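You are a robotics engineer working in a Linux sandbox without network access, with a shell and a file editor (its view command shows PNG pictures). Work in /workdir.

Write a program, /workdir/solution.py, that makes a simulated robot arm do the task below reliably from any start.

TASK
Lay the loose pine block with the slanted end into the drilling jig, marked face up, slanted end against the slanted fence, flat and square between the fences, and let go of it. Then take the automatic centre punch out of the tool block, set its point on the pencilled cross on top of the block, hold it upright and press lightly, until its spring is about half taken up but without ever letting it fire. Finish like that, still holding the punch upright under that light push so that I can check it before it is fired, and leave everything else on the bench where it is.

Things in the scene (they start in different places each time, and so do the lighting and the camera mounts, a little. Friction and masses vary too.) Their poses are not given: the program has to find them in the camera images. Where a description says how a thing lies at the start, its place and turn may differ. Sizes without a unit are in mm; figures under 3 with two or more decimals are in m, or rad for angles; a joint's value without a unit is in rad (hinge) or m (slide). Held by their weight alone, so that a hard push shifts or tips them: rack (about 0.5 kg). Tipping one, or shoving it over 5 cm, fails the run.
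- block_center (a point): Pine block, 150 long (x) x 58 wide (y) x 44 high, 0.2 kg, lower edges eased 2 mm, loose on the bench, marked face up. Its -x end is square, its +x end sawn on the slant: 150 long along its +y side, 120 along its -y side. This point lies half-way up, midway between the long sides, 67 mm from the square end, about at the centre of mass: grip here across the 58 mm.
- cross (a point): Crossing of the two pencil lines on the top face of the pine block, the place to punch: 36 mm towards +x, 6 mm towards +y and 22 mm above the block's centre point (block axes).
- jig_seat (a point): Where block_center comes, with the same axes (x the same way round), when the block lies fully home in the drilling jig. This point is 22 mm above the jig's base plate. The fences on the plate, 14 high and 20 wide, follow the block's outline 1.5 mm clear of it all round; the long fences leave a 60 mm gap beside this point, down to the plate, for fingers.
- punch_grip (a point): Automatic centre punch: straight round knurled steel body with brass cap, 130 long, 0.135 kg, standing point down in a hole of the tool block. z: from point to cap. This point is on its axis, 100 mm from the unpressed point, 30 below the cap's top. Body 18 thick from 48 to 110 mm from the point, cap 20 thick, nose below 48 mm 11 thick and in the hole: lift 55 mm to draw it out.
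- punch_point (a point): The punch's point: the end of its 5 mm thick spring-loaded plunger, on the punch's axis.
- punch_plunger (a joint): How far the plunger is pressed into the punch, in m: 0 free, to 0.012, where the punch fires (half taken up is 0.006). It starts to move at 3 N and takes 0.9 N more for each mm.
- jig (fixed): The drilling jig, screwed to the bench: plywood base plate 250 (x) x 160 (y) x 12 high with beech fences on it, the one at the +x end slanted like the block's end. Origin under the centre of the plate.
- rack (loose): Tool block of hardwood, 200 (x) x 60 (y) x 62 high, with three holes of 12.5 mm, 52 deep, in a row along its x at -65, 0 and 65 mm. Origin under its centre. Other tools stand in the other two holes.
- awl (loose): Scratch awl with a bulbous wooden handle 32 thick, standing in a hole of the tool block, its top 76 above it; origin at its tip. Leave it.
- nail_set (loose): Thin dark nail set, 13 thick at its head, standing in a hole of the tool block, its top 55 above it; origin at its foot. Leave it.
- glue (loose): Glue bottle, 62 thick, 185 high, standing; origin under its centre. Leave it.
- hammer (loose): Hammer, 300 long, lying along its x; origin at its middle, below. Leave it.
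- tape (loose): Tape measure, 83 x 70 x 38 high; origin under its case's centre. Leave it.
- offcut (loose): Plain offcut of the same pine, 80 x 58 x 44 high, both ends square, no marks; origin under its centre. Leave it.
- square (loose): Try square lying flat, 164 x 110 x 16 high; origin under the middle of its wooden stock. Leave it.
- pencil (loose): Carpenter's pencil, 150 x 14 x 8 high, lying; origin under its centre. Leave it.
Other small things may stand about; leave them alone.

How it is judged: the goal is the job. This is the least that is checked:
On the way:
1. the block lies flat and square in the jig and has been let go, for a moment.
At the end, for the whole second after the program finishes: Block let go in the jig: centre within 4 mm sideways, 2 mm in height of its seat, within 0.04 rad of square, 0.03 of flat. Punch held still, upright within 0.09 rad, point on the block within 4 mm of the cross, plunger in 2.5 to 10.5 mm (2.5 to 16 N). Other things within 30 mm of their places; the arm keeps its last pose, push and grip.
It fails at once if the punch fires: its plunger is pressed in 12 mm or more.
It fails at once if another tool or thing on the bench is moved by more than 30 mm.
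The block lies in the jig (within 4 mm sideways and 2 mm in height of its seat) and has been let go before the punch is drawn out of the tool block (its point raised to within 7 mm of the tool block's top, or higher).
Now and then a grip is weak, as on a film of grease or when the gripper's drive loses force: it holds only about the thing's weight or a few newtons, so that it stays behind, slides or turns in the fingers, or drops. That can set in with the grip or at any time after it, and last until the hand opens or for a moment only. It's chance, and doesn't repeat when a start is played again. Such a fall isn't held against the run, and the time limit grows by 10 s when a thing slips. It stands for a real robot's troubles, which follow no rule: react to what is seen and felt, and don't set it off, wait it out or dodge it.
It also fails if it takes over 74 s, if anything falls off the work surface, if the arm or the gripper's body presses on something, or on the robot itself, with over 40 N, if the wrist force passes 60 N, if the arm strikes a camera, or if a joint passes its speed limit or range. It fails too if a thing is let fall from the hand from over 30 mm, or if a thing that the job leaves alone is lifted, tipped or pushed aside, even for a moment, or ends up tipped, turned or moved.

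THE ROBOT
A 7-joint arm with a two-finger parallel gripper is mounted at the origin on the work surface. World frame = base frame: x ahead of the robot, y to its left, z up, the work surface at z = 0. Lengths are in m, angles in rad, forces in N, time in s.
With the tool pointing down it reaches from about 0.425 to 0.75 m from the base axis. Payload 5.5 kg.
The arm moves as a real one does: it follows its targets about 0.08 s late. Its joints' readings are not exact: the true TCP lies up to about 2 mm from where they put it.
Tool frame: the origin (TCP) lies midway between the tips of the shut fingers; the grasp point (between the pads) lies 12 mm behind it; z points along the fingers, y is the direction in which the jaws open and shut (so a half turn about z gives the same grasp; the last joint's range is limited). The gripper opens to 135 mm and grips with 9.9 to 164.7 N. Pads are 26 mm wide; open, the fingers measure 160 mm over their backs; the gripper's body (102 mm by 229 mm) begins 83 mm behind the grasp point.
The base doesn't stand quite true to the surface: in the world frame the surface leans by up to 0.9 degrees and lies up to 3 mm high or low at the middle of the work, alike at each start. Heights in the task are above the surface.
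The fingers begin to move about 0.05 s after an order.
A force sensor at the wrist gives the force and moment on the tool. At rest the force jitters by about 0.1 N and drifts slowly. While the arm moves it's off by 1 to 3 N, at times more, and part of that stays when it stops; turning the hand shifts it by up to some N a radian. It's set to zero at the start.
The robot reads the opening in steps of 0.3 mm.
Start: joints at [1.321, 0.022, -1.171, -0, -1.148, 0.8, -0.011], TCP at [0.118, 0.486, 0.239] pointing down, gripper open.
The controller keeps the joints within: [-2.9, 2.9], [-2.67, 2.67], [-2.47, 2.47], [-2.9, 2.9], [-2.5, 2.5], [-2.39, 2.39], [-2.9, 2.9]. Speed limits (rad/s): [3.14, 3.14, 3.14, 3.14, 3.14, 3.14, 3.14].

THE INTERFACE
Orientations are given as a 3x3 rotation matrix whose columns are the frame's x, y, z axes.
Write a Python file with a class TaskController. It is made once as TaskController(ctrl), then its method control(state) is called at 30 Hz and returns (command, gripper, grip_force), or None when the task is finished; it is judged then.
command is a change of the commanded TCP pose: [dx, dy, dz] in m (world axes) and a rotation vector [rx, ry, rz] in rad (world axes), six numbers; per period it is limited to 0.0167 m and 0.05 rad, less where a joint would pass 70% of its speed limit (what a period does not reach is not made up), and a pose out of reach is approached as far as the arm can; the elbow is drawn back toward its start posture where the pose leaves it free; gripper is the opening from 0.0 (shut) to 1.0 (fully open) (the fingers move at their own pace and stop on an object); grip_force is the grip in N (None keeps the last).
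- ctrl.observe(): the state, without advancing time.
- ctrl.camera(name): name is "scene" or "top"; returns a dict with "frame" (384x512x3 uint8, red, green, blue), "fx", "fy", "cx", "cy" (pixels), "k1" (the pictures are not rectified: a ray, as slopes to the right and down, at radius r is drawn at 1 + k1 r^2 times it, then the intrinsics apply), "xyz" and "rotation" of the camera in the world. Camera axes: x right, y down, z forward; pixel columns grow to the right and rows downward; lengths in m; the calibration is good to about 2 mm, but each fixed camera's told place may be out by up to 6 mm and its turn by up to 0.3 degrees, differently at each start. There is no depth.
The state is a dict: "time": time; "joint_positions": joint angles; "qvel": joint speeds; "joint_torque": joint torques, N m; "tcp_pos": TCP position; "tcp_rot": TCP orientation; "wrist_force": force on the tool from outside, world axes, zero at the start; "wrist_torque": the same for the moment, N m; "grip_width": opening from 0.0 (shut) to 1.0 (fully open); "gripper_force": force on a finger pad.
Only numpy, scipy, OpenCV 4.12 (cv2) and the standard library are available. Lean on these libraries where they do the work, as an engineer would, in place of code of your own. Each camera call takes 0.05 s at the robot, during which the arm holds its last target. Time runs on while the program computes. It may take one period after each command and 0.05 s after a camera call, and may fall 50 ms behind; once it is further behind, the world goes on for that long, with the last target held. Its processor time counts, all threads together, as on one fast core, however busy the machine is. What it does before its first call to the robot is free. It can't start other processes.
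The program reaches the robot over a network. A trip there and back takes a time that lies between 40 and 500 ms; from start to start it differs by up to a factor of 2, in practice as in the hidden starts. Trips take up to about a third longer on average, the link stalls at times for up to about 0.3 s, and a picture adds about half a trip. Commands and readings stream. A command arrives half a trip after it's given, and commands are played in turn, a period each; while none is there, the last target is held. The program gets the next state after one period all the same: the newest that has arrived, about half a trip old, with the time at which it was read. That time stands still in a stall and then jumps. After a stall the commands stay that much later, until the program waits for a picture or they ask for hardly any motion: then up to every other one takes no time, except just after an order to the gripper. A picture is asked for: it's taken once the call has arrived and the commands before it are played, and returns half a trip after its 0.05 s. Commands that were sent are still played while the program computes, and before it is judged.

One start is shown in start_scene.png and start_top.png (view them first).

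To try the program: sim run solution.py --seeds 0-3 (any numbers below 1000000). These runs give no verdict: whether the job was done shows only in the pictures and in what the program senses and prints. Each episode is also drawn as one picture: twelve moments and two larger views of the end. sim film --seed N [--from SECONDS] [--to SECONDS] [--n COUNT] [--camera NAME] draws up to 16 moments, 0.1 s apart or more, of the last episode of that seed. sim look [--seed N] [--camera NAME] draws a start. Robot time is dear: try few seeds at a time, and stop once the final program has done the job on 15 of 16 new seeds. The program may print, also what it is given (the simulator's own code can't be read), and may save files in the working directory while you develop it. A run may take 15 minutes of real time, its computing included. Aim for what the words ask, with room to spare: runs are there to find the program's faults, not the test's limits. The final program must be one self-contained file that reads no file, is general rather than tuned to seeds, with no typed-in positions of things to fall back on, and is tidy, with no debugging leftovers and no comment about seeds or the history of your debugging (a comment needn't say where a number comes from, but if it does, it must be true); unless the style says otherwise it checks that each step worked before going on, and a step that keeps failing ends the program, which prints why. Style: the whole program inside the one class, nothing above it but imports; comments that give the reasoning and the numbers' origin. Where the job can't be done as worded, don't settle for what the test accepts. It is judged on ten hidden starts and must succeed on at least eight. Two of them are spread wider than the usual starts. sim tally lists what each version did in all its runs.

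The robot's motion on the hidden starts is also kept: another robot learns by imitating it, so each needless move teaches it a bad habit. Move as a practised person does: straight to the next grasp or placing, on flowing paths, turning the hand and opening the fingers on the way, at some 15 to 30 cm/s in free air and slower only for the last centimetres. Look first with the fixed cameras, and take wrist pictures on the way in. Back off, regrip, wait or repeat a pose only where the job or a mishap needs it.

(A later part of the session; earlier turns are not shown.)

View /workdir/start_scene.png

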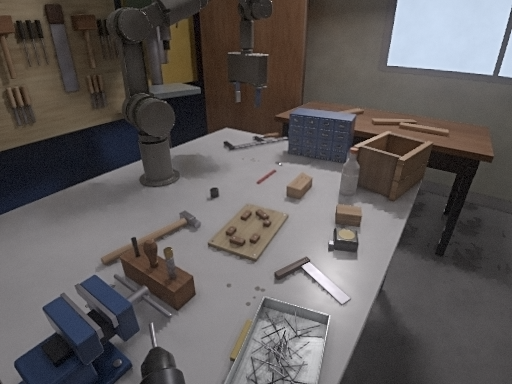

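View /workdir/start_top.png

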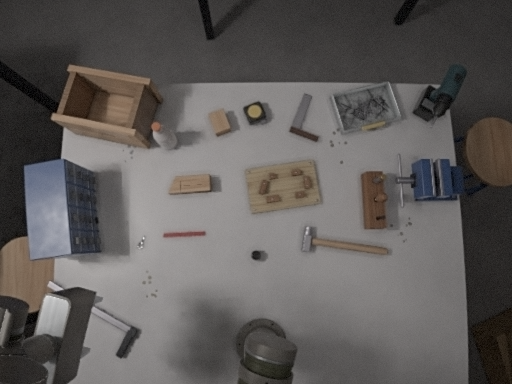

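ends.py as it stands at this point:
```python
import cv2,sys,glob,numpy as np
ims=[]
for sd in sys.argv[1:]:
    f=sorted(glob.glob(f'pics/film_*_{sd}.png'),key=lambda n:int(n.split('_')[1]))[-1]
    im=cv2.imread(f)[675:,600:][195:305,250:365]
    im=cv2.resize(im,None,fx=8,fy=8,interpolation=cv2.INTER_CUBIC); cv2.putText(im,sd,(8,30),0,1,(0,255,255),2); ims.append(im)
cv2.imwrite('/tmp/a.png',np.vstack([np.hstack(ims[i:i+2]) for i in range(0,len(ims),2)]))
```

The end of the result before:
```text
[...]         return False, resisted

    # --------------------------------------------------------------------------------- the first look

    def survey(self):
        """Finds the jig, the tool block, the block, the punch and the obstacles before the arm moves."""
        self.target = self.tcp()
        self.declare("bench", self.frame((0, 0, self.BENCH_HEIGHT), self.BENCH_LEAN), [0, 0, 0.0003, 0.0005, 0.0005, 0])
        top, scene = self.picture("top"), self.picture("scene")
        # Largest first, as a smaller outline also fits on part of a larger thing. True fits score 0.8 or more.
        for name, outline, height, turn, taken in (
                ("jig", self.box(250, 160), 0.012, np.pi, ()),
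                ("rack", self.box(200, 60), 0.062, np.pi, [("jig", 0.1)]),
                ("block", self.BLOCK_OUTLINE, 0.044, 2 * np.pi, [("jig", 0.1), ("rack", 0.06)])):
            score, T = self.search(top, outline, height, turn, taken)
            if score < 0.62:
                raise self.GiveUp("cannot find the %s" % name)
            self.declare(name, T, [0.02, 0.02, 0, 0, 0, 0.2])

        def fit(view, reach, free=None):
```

```bash
cd /workdir && sim run solution.py --seeds 200-203 | sed 's/ (forces smoothed.*limit)//' | grep -v drawn; sim tally | tail -1; python3 ends.py 200 201 202 203
```

View /tmp/a.png

```text
seed 200: ran (20.4 s, 0.8 s of it while the program computed)
  peaks: {'wrist_N': 7.88, 'joint_speed': 0.52}
  printed:
    Block: in the jig
    Punch: held 0.2 mm from the cross, leaning 0.000 rad, at 8.4 N (plunger in 6.0 mm)
seed 201: ran (20.76 s, 0.81 s of it while the program computed)
  peaks: {'wrist_N': 7.18, 'joint_speed': 0.51}
  printed:
    Block: in the jig
    Punch: held 1.4 mm from the cross, leaning 0.007 rad, at 8.3 N (plunger in 5.9 mm)
seed 202: ran (19.32 s, 0.89 s of it while the program computed)
  peaks: {'wrist_N': 13.11, 'joint_speed': 0.38}
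  printed:
    Block: the grip is weak; setting it down to grip again
    Block: in the jig
    Punch: held 0.4 mm from the cross, leaning 0.002 rad, at 8.1 N (plunger in 5.6 mm)
seed 203: ran (21.79 s, 0.75 s of it while the program computed)
  peaks: {'wrist_N': 9.82, 'joint_speed': 0.56}
  printed:
    Block: in the jig
    Punch: held 1.7 mm from the cross, leaning 0.003 rad, at 8.9 N (plunger in 6.5 mm)
4 run
version 19, solution.py as it stands: 4 runs, on seeds 200-203; peak wrist force 13 N, highest fall 0 mm, largest shift of a thing to be left alone 1 mm
```

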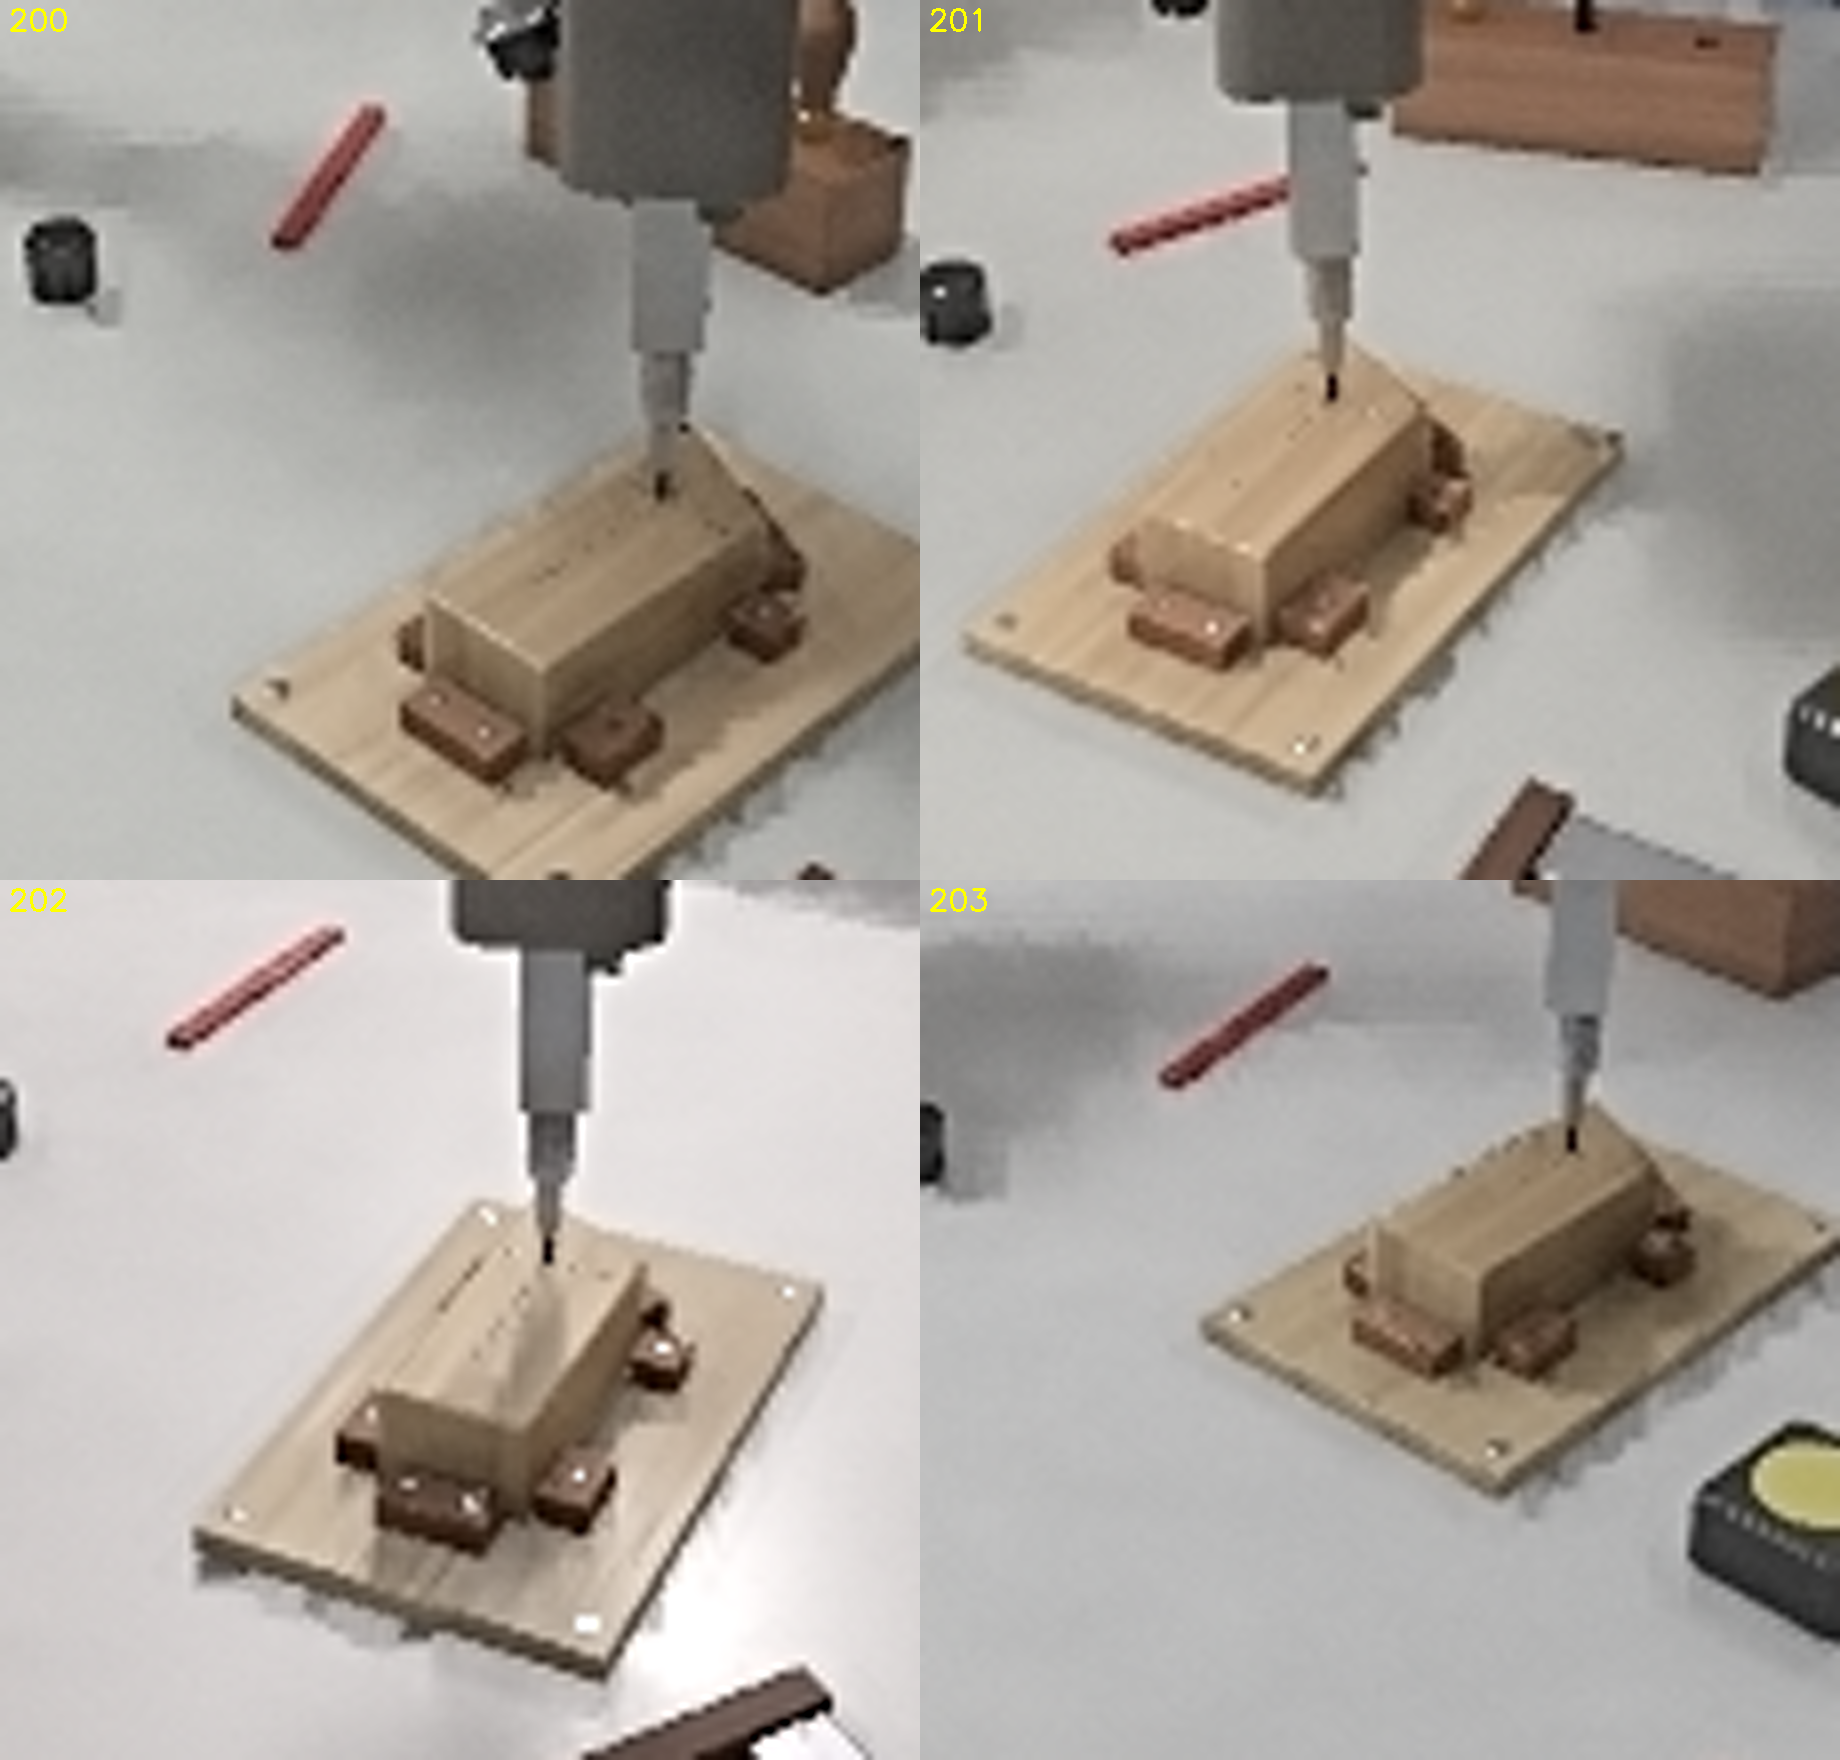

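```bash
cd /workdir && sim run solution.py --seeds 204-207 | sed 's/ (forces smoothed.*limit)//' | grep -v drawn; sim tally | tail -1; python3 ends.py 204 205 206 207
```

View /tmp/a.png

```text
seed 204: ran (21.62 s, 0.76 s of it while the program computed)
  peaks: {'wrist_N': 9.9, 'joint_speed': 0.19}
  printed:
    Block: in the jig
    Punch: held 0.4 mm from the cross, leaning 0.003 rad, at 7.9 N (plunger in 5.4 mm)
seed 205: ran (23.43 s, 0.78 s of it while the program computed)
  peaks: {'wrist_N': 8.75, 'joint_speed': 0.5}
  printed:
    Block: in the jig
    Punch: held 0.3 mm from the cross, leaning 0.002 rad, at 9.9 N (plunger in 7.6 mm)
seed 206: ran (22.47 s, 0.67 s of it while the program computed)
  peaks: {'wrist_N': 22.3, 'joint_speed': 0.36}
  printed:
    Block: in the jig
    Punch: the grip is weak
    Punch: held 1.0 mm from the cross, leaning 0.010 rad, at 7.6 N (plunger in 5.1 mm)
seed 207: ran (18.29 s, 0.7 s of it while the program computed)
  peaks: {'wrist_N': 7.41, 'joint_speed': 0.34}
  printed:
    Block: in the jig
    Punch: held 0.3 mm from the cross, leaning 0.006 rad, at 8.5 N (plunger in 6.1 mm)
4 run
version 19, solution.py as it stands: 8 runs, on seeds 200-207; peak wrist force 22 N, highest fall 0 mm, largest shift of a thing to be left alone 1 mm
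```

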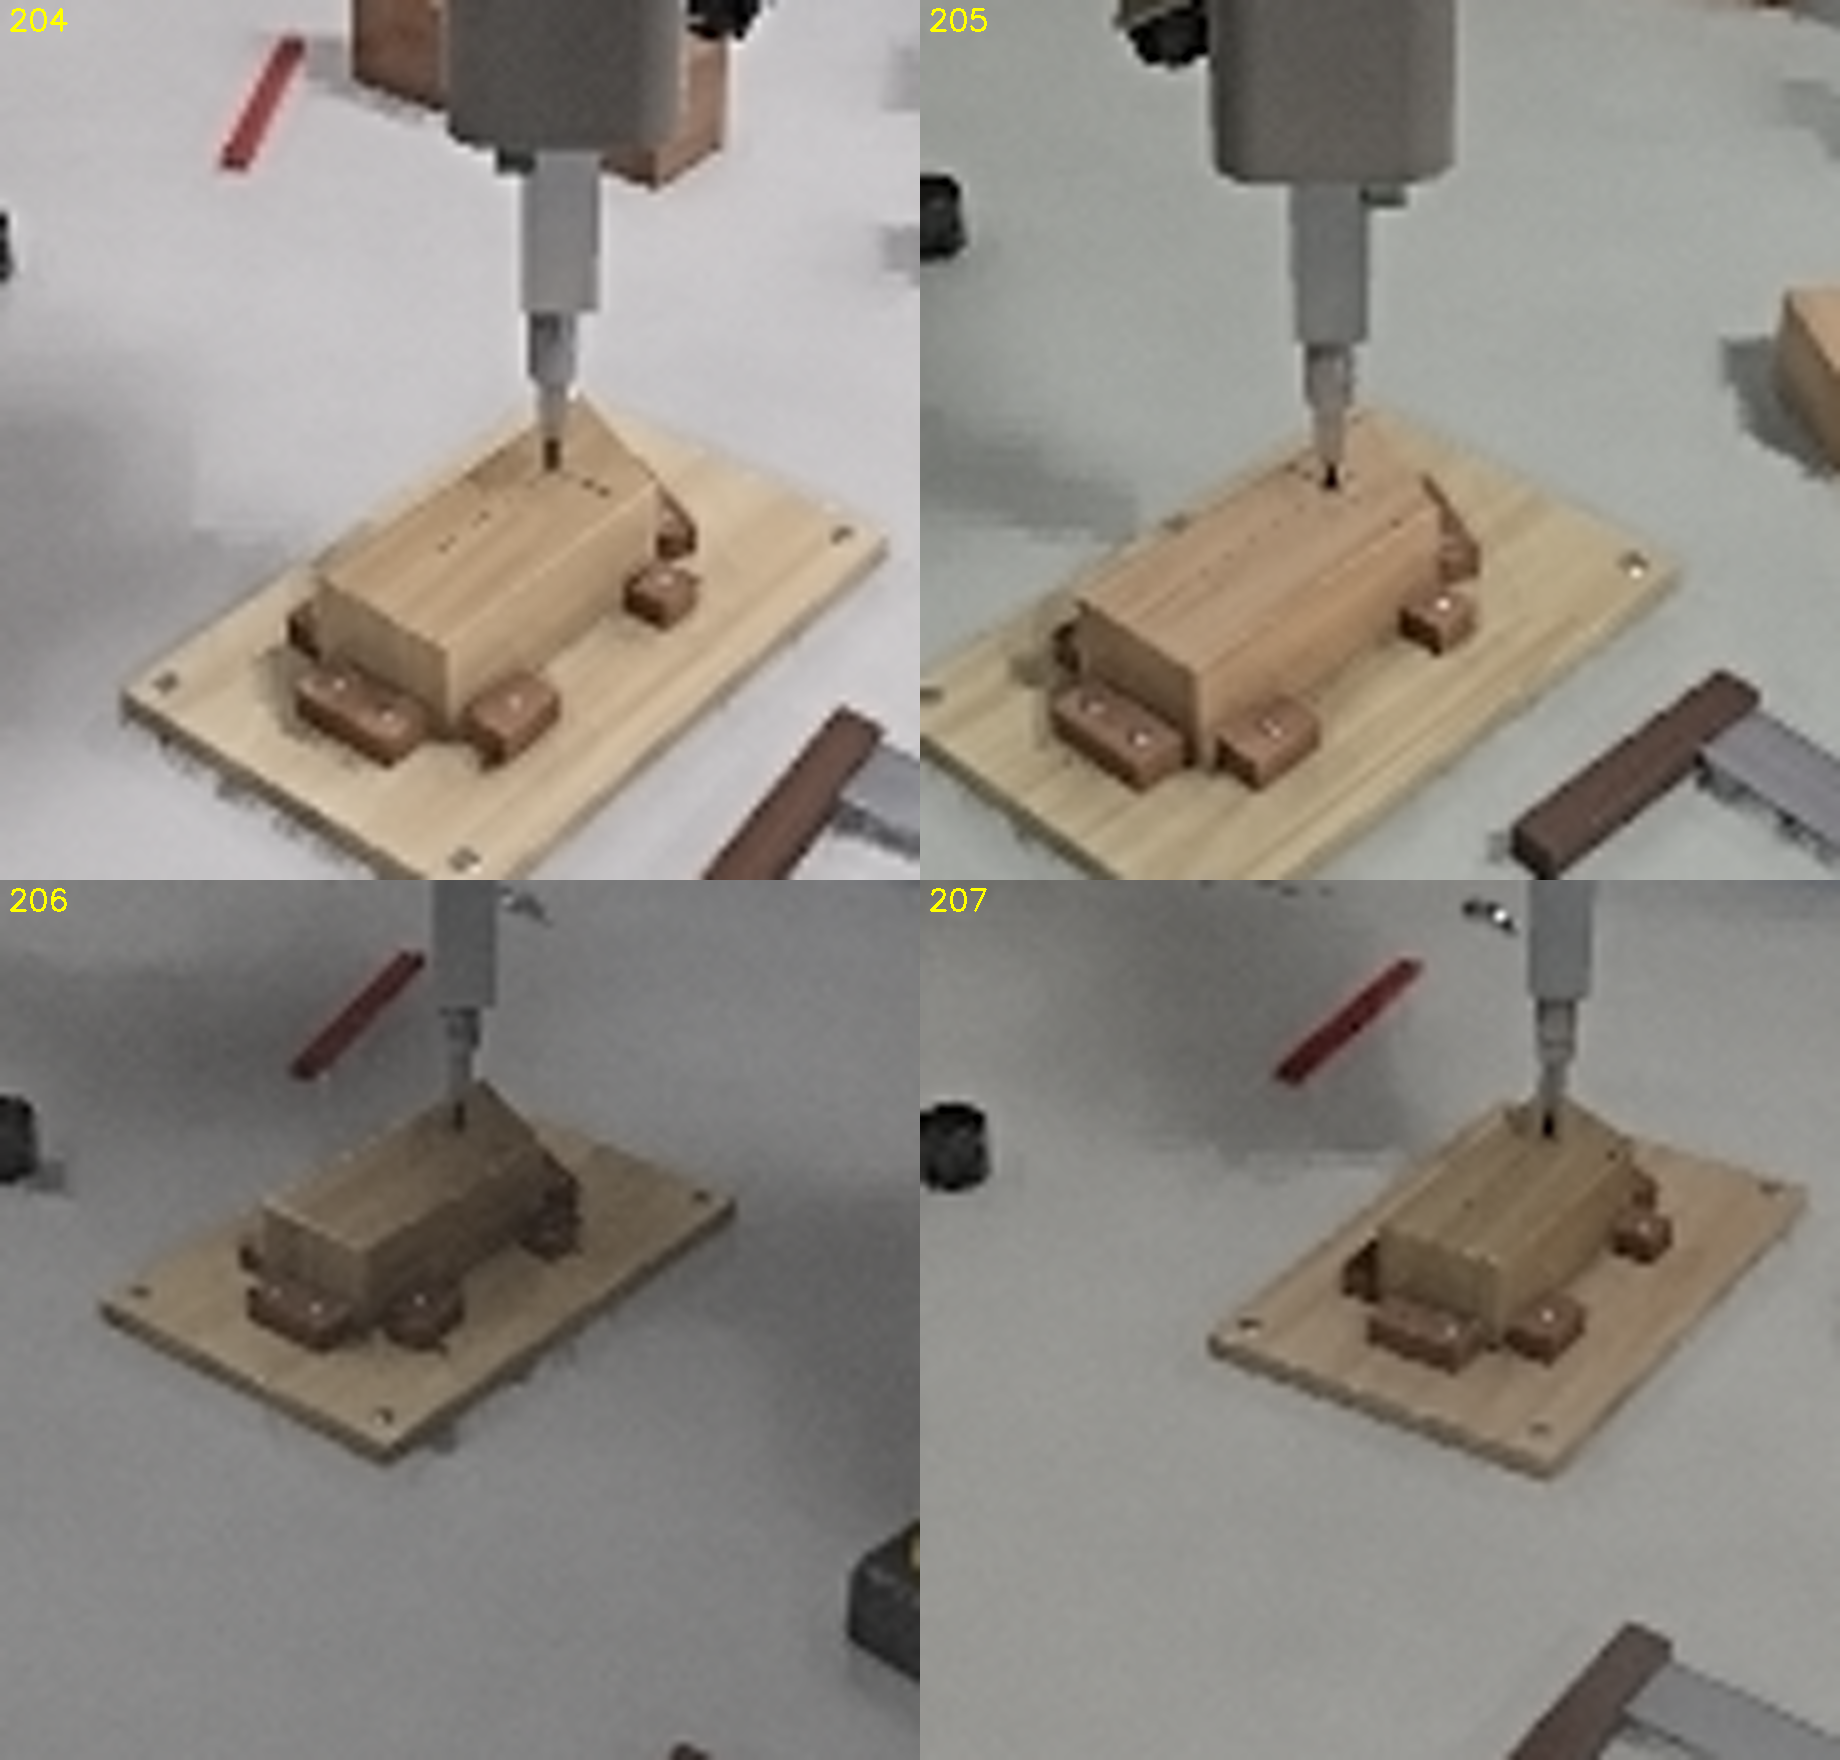

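```bash
cd /workdir && sim run solution.py --seeds 208-211 | sed 's/ (forces smoothed.*limit)//' | grep -v drawn; sim tally | tail -1; python3 ends.py 208 209 210 211
```

View /tmp/a.png

```text
seed 208: ran (17.87 s, 0.74 s of it while the program computed)
  peaks: {'wrist_N': 9.31, 'joint_speed': 0.48}
  printed:
    Block: in the jig
    Punch: held 0.5 mm from the cross, leaning 0.004 rad, at 9.1 N (plunger in 6.7 mm)
seed 209: ran (17.96 s, 0.68 s of it while the program computed)
  peaks: {'wrist_N': 12.52, 'joint_speed': 0.52}
  printed:
    Block: in the jig
    Punch: held 0.5 mm from the cross, leaning 0.006 rad, at 8.6 N (plunger in 6.2 mm)
seed 210: ran (20.16 s, 0.68 s of it while the program computed)
  peaks: {'wrist_N': 6.96, 'joint_speed': 0.56}
  printed:
    Block: in the jig
    Punch: held 0.6 mm from the cross, leaning 0.001 rad, at 7.7 N (plunger in 5.2 mm)
seed 211: ran (20.88 s, 0.72 s of it while the program computed)
  peaks: {'wrist_N': 18.67, 'joint_speed': 0.51}
  printed:
    Block: in the jig
    Punch: held 1.1 mm from the cross, leaning 0.002 rad, at 8.7 N (plunger in 6.3 mm)
4 run
version 19, solution.py as it stands: 12 runs, on seeds 200-211; peak wrist force 22 N, highest fall 0 mm, largest shift of a thing to be left alone 1 mm
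```

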